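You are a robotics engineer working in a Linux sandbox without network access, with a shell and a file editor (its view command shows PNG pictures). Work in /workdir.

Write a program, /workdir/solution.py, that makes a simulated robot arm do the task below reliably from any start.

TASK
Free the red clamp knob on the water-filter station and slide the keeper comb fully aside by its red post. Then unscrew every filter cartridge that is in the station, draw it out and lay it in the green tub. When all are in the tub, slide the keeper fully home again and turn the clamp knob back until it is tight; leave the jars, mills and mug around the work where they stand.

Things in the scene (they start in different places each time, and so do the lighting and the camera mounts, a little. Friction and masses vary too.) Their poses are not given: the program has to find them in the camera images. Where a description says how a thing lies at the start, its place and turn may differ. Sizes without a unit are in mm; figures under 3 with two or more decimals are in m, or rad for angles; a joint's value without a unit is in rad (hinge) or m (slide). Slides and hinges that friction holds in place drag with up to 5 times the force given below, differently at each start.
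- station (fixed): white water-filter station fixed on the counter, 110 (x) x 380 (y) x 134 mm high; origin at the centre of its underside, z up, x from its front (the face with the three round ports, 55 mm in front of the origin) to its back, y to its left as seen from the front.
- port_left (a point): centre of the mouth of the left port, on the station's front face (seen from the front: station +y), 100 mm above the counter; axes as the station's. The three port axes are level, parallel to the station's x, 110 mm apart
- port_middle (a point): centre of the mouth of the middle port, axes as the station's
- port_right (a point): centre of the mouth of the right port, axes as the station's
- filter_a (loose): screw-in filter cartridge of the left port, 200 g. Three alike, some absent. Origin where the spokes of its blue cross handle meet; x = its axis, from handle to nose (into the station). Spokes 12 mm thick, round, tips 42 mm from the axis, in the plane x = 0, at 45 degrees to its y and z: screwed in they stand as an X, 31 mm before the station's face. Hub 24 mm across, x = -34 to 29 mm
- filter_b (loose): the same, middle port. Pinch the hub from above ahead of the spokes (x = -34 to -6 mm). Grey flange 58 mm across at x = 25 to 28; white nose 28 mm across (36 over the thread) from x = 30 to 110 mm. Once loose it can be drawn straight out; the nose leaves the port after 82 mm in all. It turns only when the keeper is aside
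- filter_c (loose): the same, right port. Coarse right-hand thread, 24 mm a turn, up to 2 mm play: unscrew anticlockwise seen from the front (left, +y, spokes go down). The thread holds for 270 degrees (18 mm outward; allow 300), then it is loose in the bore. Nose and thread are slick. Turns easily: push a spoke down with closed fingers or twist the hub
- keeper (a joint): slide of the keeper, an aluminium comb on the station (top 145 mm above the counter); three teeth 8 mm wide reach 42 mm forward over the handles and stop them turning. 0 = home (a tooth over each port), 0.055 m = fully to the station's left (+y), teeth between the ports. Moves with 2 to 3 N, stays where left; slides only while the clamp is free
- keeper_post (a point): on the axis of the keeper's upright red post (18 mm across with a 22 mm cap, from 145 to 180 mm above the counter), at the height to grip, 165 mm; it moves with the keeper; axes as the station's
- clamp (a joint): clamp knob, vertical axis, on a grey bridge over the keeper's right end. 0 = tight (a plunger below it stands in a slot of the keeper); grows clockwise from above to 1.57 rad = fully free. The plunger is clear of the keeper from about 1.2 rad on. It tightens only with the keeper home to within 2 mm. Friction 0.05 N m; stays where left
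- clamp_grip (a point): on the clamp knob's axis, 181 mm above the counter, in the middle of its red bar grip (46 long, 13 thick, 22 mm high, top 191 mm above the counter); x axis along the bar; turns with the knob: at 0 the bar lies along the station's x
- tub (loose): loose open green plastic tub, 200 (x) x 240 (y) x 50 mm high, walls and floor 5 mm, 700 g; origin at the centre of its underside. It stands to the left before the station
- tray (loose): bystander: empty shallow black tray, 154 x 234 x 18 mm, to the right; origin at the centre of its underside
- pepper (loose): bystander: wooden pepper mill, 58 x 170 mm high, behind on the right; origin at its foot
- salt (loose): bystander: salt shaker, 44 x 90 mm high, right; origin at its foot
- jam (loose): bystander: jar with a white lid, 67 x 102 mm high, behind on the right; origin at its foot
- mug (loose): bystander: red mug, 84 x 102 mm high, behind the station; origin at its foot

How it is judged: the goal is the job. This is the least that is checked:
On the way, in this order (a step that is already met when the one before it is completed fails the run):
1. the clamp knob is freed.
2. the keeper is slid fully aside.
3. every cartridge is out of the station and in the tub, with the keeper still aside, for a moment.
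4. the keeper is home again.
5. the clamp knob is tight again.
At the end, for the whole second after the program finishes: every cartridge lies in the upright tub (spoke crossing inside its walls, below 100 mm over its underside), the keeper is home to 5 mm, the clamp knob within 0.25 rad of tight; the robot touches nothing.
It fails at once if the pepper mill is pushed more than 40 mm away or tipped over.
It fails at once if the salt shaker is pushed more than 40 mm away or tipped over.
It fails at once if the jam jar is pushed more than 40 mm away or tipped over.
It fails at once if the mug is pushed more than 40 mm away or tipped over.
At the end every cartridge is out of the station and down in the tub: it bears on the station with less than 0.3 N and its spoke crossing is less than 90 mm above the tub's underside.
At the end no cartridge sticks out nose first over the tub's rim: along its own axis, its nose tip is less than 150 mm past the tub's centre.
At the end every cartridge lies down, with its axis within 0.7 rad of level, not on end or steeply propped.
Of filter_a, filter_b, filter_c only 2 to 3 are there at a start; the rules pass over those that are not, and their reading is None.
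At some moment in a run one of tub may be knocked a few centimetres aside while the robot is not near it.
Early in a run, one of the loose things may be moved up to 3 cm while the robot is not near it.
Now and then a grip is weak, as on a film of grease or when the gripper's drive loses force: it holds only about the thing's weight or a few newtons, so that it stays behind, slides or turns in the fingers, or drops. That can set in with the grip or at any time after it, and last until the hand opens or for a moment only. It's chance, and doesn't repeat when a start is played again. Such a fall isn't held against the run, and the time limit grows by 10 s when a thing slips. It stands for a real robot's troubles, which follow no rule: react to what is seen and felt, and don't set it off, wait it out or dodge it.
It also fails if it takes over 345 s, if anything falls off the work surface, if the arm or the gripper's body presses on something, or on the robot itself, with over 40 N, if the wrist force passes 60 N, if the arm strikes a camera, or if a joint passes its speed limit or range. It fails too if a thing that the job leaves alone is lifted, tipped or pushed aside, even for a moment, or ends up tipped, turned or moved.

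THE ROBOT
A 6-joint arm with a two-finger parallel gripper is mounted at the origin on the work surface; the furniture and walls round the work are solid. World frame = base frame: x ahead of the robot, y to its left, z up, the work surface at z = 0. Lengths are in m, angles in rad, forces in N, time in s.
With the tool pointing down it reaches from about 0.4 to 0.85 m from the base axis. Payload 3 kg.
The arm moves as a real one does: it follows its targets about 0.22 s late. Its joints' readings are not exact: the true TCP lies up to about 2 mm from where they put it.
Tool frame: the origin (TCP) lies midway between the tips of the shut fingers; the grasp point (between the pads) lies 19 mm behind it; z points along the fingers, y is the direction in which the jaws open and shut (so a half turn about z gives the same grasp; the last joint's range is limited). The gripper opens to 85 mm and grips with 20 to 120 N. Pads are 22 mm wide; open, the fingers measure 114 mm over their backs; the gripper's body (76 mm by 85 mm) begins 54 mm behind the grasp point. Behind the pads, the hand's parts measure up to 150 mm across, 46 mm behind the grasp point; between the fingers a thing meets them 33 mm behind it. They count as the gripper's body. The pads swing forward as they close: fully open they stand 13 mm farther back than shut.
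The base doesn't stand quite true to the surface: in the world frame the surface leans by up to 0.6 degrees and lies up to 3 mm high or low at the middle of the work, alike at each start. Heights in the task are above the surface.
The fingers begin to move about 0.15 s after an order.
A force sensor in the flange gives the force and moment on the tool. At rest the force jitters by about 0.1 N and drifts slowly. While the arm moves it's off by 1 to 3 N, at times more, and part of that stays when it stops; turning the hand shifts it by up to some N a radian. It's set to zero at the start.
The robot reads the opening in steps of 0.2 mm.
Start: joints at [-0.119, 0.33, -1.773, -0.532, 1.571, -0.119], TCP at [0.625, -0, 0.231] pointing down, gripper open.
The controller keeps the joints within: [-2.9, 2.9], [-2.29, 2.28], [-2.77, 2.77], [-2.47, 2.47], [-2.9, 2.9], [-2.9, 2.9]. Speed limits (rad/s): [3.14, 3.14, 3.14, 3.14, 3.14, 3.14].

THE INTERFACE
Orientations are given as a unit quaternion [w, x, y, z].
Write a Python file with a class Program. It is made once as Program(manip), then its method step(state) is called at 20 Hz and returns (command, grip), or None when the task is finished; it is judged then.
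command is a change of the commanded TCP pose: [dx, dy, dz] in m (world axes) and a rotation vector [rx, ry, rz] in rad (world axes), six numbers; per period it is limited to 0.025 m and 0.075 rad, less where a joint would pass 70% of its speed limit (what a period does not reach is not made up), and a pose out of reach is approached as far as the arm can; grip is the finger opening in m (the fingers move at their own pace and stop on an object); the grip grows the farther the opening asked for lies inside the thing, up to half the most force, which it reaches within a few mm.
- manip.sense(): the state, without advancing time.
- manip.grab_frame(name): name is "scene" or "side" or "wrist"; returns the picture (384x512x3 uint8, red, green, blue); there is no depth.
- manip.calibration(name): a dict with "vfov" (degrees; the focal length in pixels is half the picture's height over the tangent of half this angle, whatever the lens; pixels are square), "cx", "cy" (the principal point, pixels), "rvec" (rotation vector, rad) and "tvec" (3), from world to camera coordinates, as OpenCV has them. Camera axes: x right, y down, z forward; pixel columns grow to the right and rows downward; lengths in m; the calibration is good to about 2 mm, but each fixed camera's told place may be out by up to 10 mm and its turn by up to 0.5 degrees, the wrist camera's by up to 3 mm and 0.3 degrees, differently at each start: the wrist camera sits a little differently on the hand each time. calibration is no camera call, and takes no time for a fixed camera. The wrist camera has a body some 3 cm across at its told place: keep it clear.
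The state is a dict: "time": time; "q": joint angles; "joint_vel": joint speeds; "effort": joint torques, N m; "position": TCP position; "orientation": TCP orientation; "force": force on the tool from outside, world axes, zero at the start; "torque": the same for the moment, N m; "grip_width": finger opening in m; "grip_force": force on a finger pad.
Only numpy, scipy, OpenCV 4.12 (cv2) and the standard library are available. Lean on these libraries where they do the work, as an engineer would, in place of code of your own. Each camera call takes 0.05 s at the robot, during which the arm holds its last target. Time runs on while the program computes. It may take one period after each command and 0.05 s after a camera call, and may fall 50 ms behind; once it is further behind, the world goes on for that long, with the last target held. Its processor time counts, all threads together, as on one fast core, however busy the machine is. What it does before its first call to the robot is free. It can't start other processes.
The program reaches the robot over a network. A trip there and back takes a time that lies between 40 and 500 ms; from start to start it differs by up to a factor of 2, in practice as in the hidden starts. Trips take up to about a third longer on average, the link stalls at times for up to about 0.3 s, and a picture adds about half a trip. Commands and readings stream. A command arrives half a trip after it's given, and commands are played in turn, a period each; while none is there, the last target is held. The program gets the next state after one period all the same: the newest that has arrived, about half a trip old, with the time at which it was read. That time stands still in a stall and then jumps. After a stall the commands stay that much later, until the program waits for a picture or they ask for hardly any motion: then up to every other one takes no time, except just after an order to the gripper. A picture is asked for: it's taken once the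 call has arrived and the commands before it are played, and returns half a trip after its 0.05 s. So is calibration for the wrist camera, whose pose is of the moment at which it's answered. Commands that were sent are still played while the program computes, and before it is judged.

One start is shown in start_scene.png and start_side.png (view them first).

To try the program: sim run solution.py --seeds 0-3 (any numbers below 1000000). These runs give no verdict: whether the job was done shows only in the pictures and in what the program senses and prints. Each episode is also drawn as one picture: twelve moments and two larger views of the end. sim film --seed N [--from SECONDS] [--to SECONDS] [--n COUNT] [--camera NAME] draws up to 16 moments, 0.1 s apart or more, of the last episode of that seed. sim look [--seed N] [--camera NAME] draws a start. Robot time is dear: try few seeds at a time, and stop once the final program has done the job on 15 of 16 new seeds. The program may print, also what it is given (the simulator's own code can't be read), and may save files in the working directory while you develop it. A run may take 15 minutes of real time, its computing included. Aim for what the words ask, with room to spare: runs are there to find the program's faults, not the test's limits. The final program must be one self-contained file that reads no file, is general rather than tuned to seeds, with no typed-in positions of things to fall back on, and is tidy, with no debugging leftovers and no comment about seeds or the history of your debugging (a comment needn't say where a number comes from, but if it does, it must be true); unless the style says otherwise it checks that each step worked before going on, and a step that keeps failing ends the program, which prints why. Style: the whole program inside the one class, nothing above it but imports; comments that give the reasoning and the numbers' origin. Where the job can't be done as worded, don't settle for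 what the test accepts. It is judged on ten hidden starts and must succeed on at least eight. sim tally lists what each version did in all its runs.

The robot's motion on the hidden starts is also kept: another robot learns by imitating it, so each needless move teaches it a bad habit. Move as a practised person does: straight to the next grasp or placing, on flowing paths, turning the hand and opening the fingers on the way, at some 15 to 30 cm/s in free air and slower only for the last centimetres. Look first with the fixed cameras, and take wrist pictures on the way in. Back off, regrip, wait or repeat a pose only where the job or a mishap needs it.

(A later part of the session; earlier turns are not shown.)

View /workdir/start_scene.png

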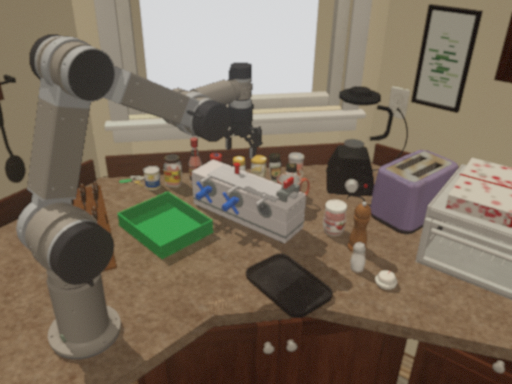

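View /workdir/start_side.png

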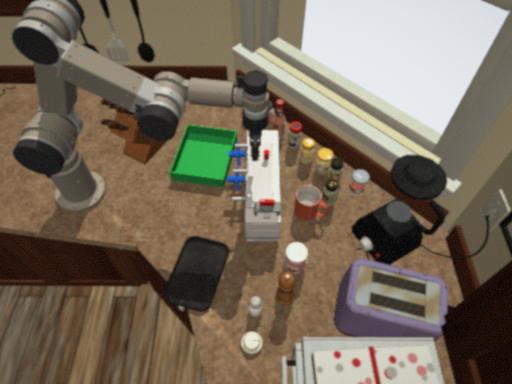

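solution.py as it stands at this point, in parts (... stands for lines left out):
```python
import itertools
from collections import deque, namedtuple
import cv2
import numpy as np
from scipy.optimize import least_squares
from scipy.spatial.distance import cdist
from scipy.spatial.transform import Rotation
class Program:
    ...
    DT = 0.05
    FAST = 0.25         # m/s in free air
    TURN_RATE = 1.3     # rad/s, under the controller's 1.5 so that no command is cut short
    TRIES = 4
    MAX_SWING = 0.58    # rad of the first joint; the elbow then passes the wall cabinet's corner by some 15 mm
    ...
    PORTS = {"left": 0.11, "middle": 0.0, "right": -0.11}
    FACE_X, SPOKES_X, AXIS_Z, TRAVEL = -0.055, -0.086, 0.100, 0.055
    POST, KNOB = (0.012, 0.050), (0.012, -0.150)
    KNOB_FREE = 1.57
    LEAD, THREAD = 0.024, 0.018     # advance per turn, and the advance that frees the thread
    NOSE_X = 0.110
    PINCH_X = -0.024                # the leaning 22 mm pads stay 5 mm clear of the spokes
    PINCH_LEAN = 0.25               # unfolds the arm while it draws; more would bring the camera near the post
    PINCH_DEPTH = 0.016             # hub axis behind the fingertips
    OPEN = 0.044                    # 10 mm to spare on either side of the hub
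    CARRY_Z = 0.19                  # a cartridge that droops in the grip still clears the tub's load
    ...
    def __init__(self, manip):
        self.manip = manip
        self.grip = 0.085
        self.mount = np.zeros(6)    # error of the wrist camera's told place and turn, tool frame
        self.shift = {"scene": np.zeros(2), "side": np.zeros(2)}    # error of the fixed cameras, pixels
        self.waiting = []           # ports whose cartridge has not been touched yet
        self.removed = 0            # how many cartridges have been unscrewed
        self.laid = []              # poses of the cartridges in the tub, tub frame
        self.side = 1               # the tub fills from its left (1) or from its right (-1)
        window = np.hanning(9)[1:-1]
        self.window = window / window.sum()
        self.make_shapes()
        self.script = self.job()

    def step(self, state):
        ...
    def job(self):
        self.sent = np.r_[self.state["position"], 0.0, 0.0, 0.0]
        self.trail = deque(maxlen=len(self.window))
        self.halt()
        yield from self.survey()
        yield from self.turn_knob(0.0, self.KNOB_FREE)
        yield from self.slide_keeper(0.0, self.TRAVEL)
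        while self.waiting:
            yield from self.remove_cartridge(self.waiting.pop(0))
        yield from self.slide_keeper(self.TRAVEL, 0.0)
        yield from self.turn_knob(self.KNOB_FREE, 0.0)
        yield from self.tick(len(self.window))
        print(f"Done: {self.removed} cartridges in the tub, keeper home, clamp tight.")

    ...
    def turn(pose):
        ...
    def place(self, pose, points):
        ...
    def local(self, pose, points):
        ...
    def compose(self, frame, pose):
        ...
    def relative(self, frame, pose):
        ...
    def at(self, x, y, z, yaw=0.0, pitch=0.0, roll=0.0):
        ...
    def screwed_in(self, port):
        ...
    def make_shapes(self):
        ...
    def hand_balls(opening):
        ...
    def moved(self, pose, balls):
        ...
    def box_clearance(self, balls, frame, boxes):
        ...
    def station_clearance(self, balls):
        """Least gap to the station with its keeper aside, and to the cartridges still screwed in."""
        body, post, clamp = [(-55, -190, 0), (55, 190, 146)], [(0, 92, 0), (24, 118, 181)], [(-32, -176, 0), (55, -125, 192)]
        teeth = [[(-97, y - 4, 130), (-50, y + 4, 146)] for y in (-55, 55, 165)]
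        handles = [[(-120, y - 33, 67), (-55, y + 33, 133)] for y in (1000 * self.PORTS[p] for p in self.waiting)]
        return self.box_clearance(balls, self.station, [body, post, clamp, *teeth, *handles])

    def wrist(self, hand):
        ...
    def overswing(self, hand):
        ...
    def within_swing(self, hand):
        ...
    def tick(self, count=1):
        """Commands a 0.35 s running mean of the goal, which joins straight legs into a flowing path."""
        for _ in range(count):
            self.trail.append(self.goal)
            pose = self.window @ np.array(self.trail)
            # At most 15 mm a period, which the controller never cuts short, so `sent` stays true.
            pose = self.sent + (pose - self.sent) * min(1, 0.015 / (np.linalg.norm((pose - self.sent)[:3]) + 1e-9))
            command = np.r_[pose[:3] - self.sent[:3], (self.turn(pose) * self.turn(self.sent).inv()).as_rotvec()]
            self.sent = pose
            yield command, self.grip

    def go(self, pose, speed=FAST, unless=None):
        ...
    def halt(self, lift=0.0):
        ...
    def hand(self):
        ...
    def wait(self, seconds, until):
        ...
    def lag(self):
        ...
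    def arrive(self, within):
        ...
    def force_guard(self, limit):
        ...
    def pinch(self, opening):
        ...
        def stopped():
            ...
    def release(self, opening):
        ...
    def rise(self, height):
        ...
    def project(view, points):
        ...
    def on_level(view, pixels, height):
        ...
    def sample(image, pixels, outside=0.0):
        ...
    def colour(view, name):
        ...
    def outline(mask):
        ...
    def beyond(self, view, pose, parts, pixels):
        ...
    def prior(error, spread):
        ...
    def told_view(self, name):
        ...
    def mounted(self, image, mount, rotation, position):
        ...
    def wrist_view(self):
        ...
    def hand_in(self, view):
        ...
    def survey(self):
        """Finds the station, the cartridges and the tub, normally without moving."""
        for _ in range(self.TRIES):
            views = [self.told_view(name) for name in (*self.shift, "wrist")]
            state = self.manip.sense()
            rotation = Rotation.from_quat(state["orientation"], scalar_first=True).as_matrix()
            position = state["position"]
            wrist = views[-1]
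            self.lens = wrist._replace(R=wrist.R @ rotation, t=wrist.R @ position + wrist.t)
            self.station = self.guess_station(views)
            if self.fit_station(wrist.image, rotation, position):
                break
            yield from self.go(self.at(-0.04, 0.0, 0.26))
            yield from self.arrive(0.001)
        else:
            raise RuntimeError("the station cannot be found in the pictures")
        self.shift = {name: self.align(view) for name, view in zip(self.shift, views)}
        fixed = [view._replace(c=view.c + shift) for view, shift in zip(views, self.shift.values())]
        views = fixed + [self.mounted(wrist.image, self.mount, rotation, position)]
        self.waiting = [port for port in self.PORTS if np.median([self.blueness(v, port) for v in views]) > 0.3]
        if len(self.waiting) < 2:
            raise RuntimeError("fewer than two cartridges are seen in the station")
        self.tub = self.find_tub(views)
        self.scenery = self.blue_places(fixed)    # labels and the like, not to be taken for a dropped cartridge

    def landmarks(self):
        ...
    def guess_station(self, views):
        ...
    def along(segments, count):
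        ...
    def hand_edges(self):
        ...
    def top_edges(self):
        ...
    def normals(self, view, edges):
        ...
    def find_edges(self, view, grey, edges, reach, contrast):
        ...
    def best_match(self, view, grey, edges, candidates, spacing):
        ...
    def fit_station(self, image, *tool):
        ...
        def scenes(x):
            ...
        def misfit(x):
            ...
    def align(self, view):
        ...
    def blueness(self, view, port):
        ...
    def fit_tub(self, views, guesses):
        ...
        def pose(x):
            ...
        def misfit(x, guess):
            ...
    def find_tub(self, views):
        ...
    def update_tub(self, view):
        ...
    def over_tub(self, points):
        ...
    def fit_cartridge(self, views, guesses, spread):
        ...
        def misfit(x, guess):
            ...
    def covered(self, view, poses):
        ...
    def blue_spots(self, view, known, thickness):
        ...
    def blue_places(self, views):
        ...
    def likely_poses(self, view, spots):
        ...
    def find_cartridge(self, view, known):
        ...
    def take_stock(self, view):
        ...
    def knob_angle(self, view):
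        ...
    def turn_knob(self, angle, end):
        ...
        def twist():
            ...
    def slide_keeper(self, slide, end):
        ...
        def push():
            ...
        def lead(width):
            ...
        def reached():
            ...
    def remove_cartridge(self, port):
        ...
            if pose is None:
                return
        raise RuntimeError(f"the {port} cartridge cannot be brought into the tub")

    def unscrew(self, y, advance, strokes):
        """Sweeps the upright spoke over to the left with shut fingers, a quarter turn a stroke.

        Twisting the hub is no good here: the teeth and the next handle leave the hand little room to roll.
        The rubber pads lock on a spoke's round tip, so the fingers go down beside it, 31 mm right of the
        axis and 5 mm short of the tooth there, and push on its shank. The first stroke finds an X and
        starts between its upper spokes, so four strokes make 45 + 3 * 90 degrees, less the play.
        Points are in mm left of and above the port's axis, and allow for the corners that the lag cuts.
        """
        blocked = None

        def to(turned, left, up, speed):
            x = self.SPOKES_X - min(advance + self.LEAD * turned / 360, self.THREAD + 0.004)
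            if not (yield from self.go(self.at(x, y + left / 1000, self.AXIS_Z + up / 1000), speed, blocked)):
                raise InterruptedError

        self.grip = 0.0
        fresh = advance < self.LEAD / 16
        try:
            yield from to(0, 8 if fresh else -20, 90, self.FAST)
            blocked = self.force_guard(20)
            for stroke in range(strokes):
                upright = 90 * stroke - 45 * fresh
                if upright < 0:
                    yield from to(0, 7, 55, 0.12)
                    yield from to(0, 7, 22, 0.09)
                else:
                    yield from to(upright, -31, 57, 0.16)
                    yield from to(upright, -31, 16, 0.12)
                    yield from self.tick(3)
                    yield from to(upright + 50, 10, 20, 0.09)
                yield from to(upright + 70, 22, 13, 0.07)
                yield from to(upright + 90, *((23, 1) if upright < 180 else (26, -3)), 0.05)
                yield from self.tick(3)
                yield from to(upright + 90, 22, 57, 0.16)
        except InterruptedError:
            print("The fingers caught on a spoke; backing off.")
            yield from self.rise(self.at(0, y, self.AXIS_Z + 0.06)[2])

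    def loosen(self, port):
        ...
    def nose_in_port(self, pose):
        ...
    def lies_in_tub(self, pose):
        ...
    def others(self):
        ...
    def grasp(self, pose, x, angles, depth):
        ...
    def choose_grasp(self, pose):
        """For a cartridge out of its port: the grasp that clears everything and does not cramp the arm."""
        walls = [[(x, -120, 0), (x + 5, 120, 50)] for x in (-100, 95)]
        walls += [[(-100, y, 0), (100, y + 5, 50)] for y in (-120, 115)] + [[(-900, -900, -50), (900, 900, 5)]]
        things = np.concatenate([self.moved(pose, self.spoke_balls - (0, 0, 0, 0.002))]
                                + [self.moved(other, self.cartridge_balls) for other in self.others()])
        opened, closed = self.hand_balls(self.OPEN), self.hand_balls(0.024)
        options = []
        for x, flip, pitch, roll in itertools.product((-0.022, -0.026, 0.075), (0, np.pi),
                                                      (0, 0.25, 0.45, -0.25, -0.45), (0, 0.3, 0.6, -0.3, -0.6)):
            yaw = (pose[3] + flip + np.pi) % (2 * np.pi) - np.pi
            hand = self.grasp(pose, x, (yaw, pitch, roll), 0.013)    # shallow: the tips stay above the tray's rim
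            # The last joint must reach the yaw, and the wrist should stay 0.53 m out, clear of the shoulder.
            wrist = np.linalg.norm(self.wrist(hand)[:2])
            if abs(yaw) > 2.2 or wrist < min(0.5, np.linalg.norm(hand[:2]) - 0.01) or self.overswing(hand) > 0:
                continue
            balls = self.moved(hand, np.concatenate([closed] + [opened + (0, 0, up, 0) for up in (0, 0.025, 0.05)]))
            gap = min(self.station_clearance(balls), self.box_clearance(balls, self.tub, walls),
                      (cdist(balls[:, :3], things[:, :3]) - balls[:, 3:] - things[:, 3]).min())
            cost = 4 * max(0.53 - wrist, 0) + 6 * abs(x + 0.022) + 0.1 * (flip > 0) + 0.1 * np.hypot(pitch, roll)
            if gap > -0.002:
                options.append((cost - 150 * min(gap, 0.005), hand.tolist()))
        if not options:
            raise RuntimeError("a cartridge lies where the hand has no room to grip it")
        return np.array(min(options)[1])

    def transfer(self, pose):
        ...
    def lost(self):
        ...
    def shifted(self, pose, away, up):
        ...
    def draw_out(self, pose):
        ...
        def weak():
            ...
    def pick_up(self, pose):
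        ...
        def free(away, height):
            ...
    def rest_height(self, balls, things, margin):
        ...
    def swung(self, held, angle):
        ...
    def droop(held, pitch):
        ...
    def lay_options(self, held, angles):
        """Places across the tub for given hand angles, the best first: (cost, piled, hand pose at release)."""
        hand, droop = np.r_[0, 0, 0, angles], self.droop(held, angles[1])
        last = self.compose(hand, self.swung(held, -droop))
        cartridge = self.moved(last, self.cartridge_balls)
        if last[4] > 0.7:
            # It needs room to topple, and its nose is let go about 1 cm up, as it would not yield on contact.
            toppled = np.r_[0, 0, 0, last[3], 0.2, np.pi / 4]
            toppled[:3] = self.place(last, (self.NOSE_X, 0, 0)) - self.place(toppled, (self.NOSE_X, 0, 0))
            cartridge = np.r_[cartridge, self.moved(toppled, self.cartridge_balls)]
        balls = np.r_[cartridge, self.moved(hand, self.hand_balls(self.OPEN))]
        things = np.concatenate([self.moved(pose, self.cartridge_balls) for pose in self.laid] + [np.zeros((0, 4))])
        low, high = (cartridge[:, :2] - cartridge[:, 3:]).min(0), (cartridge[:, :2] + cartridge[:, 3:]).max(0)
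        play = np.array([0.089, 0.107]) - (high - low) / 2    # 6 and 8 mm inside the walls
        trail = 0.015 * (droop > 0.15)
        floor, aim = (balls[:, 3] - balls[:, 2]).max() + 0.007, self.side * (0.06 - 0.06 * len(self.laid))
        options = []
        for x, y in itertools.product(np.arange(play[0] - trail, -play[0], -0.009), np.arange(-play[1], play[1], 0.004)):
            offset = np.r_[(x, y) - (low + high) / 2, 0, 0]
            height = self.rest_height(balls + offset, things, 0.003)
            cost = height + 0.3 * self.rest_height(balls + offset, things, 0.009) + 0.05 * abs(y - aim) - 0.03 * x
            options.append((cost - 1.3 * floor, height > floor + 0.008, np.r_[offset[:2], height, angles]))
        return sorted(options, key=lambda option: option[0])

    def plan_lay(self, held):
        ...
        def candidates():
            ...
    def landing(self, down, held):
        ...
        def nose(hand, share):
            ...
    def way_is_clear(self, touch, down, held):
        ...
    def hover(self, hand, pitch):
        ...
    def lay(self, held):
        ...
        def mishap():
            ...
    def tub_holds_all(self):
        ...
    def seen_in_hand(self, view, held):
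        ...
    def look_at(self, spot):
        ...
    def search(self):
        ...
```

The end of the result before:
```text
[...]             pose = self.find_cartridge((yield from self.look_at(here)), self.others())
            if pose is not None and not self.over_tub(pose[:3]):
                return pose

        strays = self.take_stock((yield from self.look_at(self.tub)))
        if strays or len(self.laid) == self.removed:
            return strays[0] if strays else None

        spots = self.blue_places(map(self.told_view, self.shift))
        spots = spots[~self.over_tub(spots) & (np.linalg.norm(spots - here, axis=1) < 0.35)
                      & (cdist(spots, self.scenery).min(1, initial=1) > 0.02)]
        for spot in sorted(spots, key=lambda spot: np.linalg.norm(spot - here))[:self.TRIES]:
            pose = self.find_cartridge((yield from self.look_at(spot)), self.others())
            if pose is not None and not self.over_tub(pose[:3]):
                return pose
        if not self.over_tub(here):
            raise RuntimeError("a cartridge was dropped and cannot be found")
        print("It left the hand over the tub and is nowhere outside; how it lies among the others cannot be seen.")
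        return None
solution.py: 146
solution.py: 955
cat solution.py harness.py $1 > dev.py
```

```bash
cd /workdir && python3 - <<'E'
s=open('solution.py').read()
def rep(a,b):
    global s
    assert s.count(a)==1,(a,s.count(a))
    s=s.replace(a,b)
rep("""        body, post, clamp = [(-55, -190, 0), (55, 190, 146)], [(0, 92, 0), (24, 118, 181)], [(-32, -176, 0), (55, -125, 192)]
""","""        body, post = [(-55, -190, 0), (55, 190, 146)], [(0, 92, 0), (24, 118, 181)]
        clamp = [(-32, -176, 0), (55, -125, 192)]
""")
rep("""        options = []
        for x, y in itertools.product(np.arange(play[0] - trail, -play[0], -0.009), np.arange(-play[1], play[1], 0.004)):
""","""        xs, ys = np.arange(play[0] - trail, -play[0], -0.009), np.arange(-play[1], play[1], 0.004)
        options = []
        for x, y in itertools.product(xs, ys):
""")
rep("""        print(f"Done: {self.removed} cartridges in the tub, keeper home, clamp tight.")
""","""        print(f"Done: {self.removed} cartridges removed, {len(self.laid)} seen lying in the tub; keeper locked.")
""")
rep("""        self.side = 1               # the tub fills from its left (1) or from its right (-1)
""","""        self.side = 1               # the tub fills from its left (1) or from its right (-1)
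        self.scenery = None         # blue labels and the like, not to be taken for a dropped cartridge
        self.found_in = None        # the picture in which a dropped cartridge was last looked for
""")
rep("""self.blue_places(fixed)    # labels and the like, not to be taken for a dropped cartridge""","self.blue_places(fixed)")
rep("""        Twisting the hub is no good here: the teeth and the next handle leave the hand little room to roll.
""","""        This needs no grip and no turning of the hand, for which the teeth and the next handle leave little room.
""")
rep("# At most 15 mm a period, which the controller never cuts short, so `sent` stays true.","# At most 15 mm a period, well under the controller's 25, so that `sent` stays its true target.")
open('solution.py','w').write(s)
E
awk 'length>120{print FILENAME": "FNR}' solution.py; sed -n 296,318p solution.py; python3 -m pyflakes solution.py 2>&1 | head; time sim run solution.py --seeds 200-203
```

```text
        """A prior cut into 25 small residuals, so that a robust loss does not discard it as an outlier."""
        return np.tile(error / spread / 5, 25)

    def told_view(self, name):
        image, told = self.manip.grab_frame(name), self.manip.calibration(name)
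        focal = 0.5 * image.shape[0] / np.tan(np.radians(told["vfov"]) / 2)
        return self.View(image, Rotation.from_rotvec(told["rvec"]).as_matrix(), np.array(told["tvec"]),
                         focal, np.array([told["cx"], told["cy"]]) + self.shift.get(name, 0))

    def mounted(self, image, mount, rotation, position):
        """The wrist camera's view for a given mount error and tool pose."""
        R = self.lens.R @ cv2.Rodrigues(-mount[3:])[0] @ rotation.T
        centre = rotation @ (mount[:3] - self.lens.R.T @ self.lens.t) + position
        return self.lens._replace(image=image, R=R, t=-R @ centre)

    def wrist_view(self):
        """The hand may still be creeping; the picture is about 0.075 s older than the state that follows it."""
        before = self.state
        image = self.manip.grab_frame("wrist")
        self.state = after = self.manip.sense()
        share = 0.075 / max(after["time"] - before["time"], 0.15)
        first, second = (Rotation.from_quat(s["orientation"], scalar_first=True) for s in (before, after))
        rotation = Rotation.from_rotvec(share * (first * second.inv()).as_rotvec()) * second
seed 200: ran (59.59 s, 1.23 s of it while the program computed)
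  peaks (forces smoothed over 0.04 s; joint_speed as a share of its limit): {'wrist_N': 24.24, 'joint_speed': 0.41}
  printed:
    Done: 2 cartridges removed, 2 seen lying in the tub; keeper locked.
seed 201: ran (62.92 s, 1.14 s of it while the program computed)
  peaks (forces smoothed over 0.04 s; joint_speed as a share of its limit): {'wrist_N': 21.78, 'joint_speed': 0.42}
  printed:
    Done: 2 cartridges removed, 2 seen lying in the tub; keeper locked.
seed 202: ran (79.9 s, 2.0 s of it while the program computed)
  peaks (forces smoothed over 0.04 s; joint_speed as a share of its limit): {'wrist_N': 21.58, 'joint_speed': 0.42}
  printed:
    Done: 3 cartridges removed, 3 seen lying in the tub; keeper locked.
seed 203: ran (90.43 s, 2.01 s of it while the program computed)
  peaks (forces smoothed over 0.04 s; joint_speed as a share of its limit): {'wrist_N': 21.8, 'joint_speed': 0.42}
  printed:
    The right cartridge is not seen lying in the tub; looking for it.
    Done: 3 cartridges removed, 3 seen lying in the tub; keeper locked.
seed 200 drawn, picture: /workdir/pics/film_48_200.png
seed 201 drawn, picture: /workdir/pics/film_48_201.png
seed 202 drawn, picture: /workdir/pics/film_48_202.png
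seed 203 drawn, picture: /workdir/pics/film_48_203.png
4 run

real	3m19.634s
user	0m0.024s
sys	0m0.012s
```

View /workdir/pics/film_48_200.png

View /workdir/pics/film_48_201.png

View /workdir/pics/film_48_202.png

View /workdir/pics/film_48_203.png

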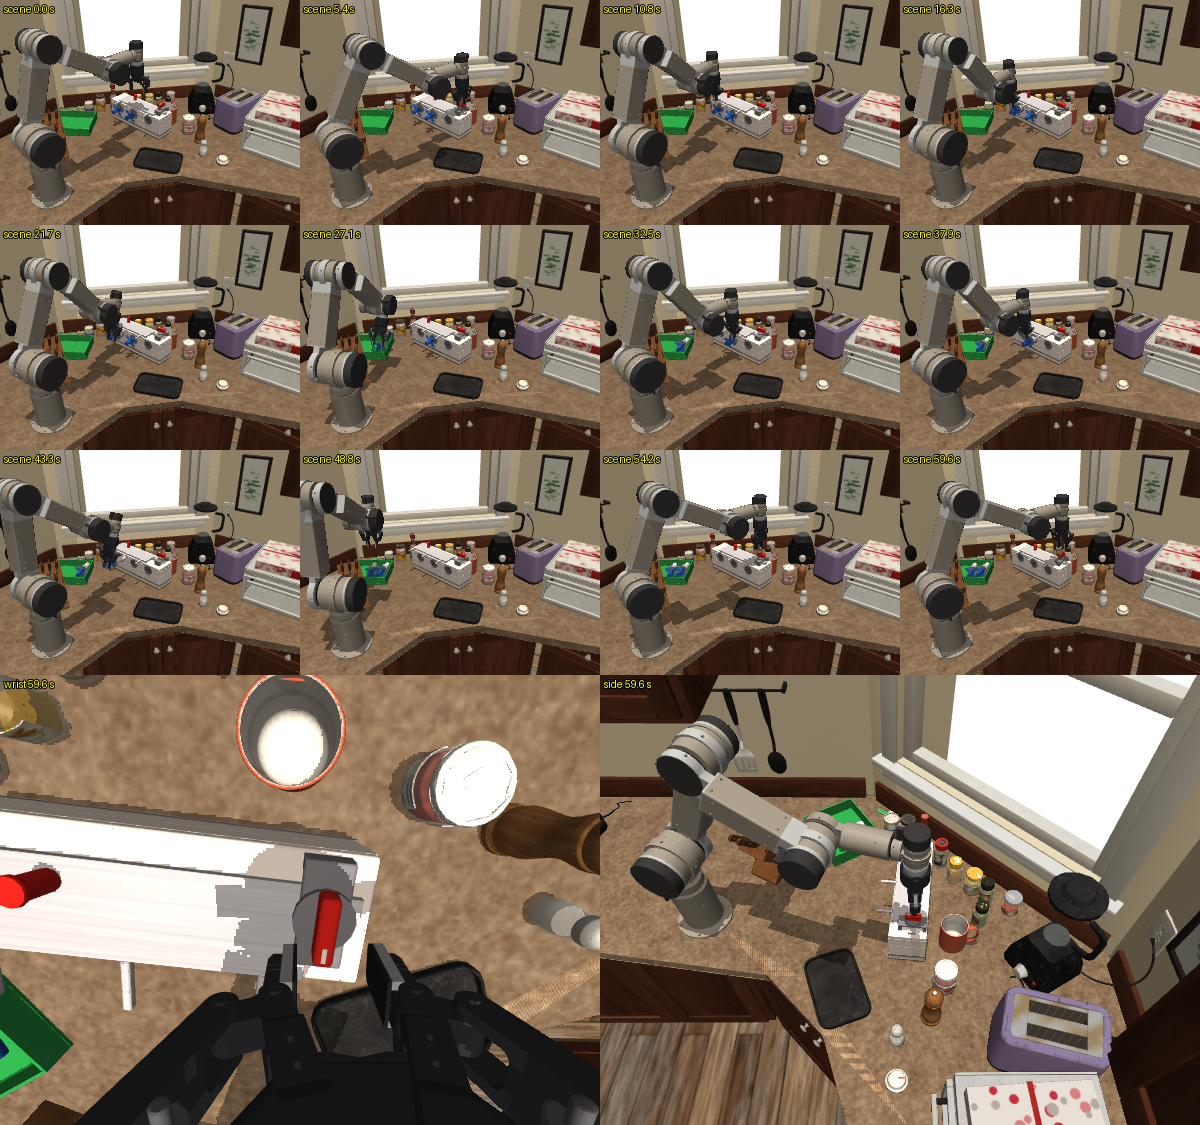

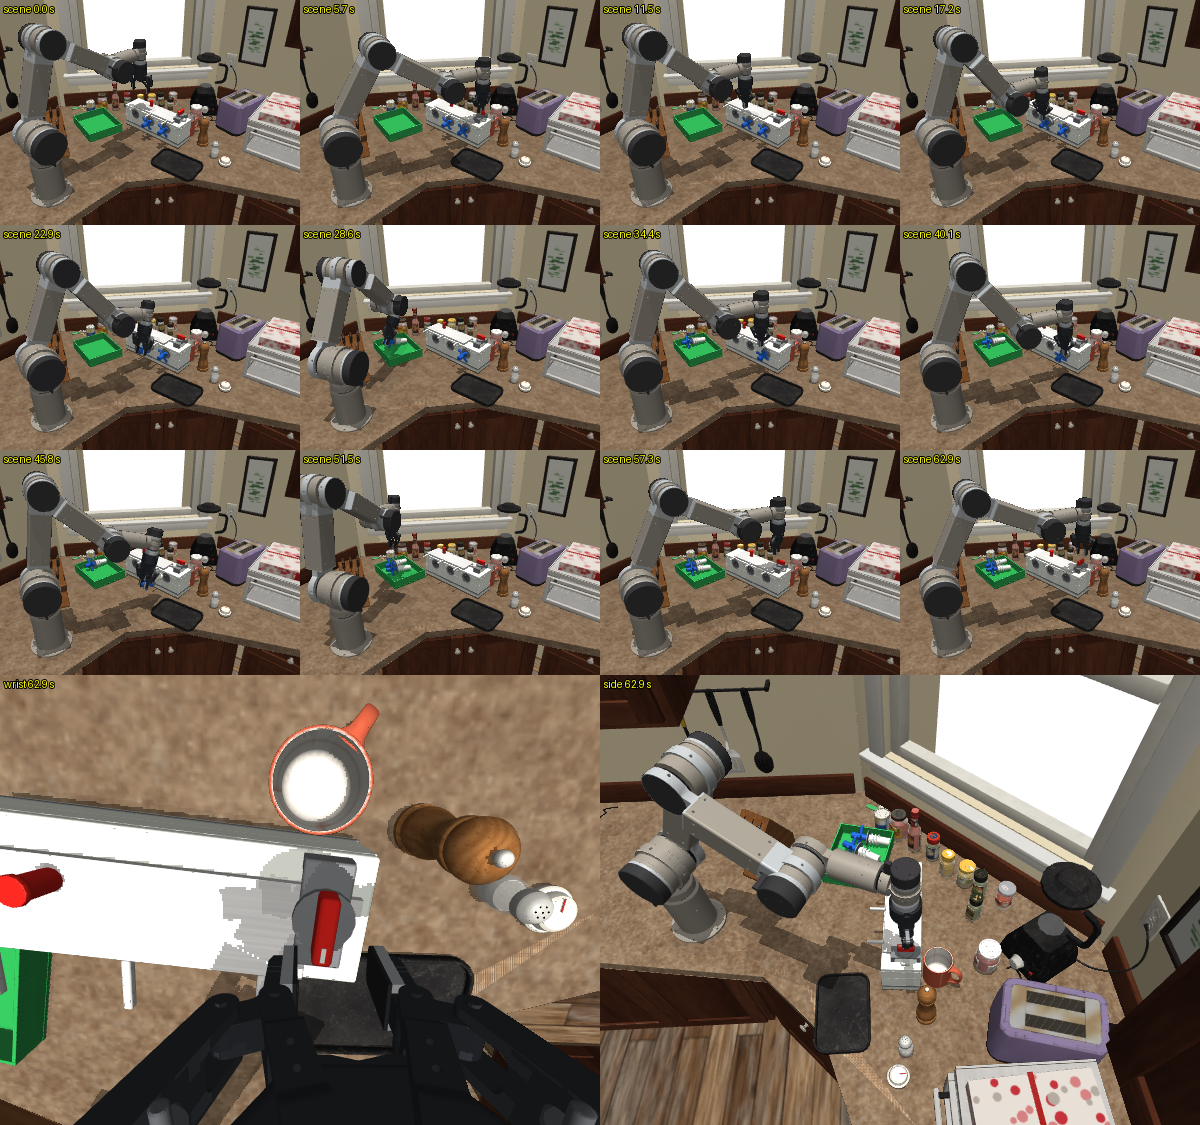

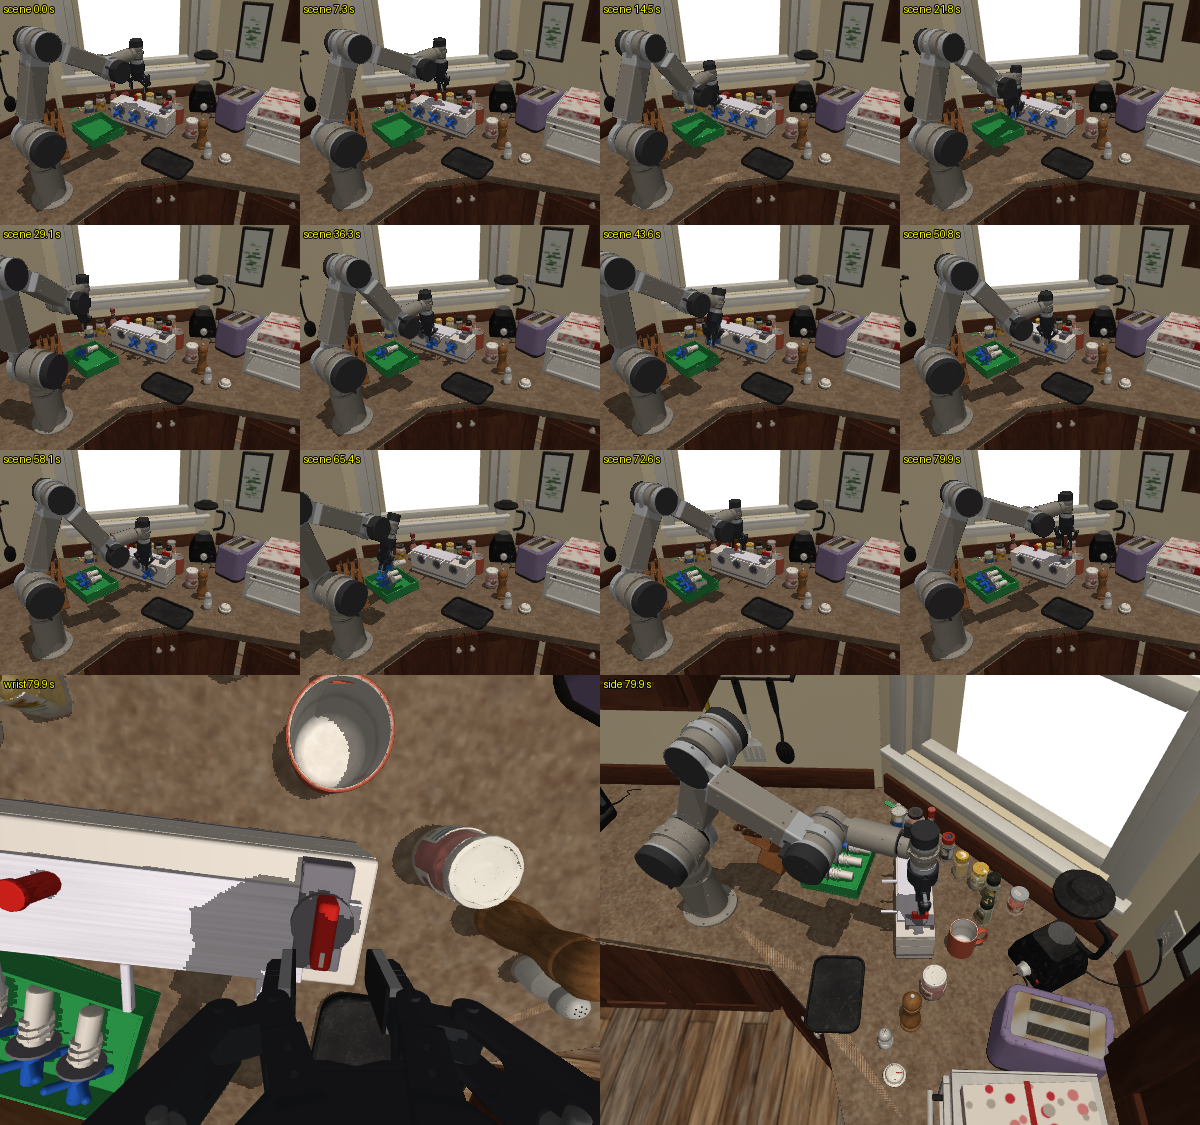

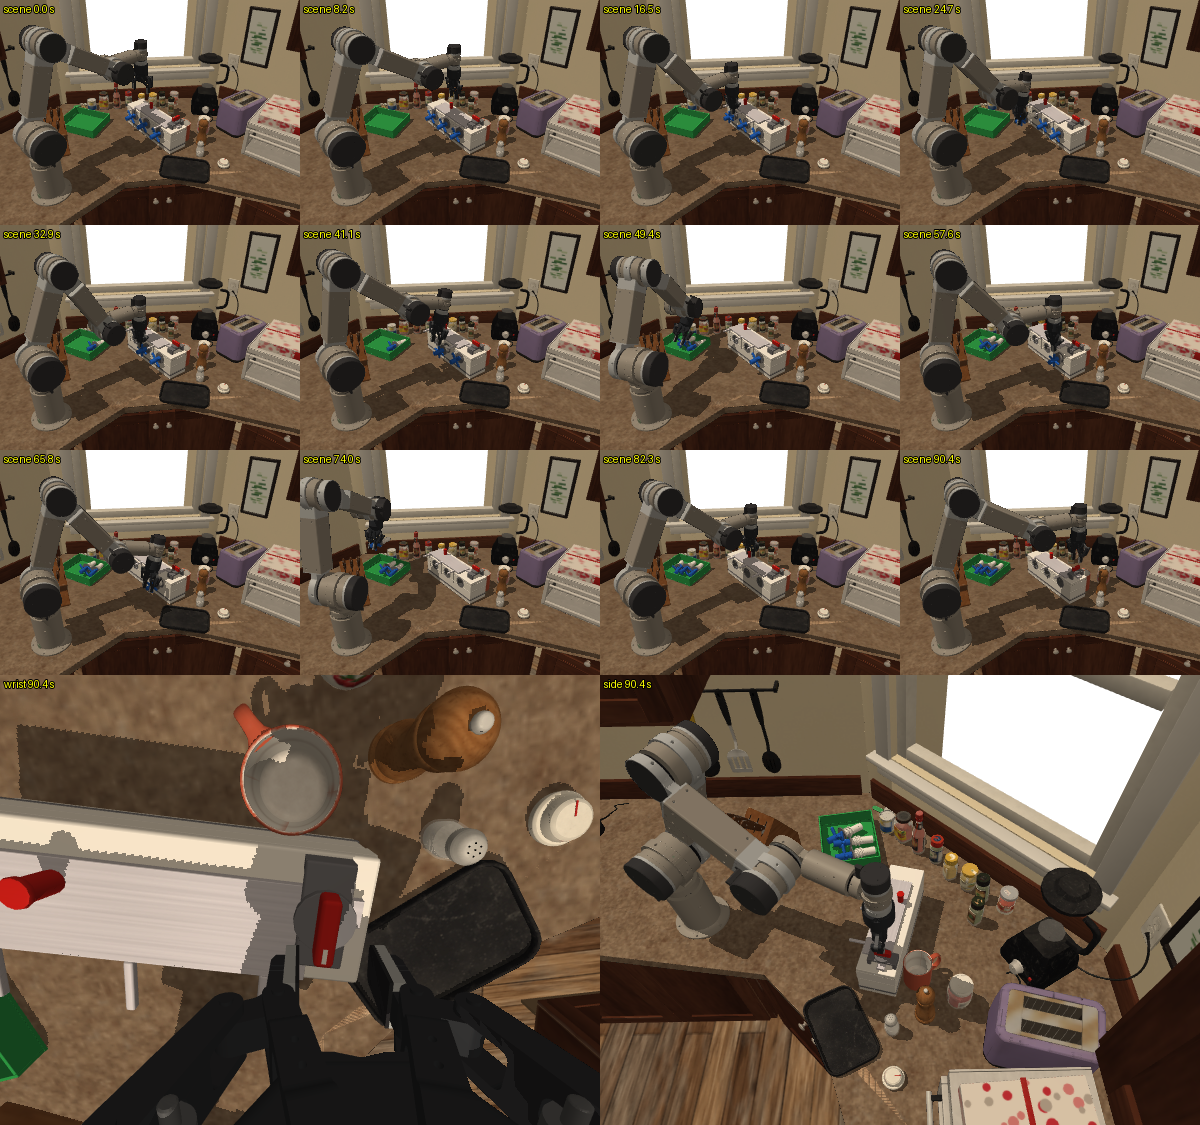

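```bash
cd /workdir && sim film --seed 203 --from 63 --to 74 --n 16 --camera wrist; sim film --seed 203 --from 85 --to 90.4 --n 16 --camera wrist
```

```text
picture: /workdir/pics/part_8_203.png
picture: /workdir/pics/part_9_203.png
```

View /workdir/pics/part_8_203.png

View /workdir/pics/part_9_203.png

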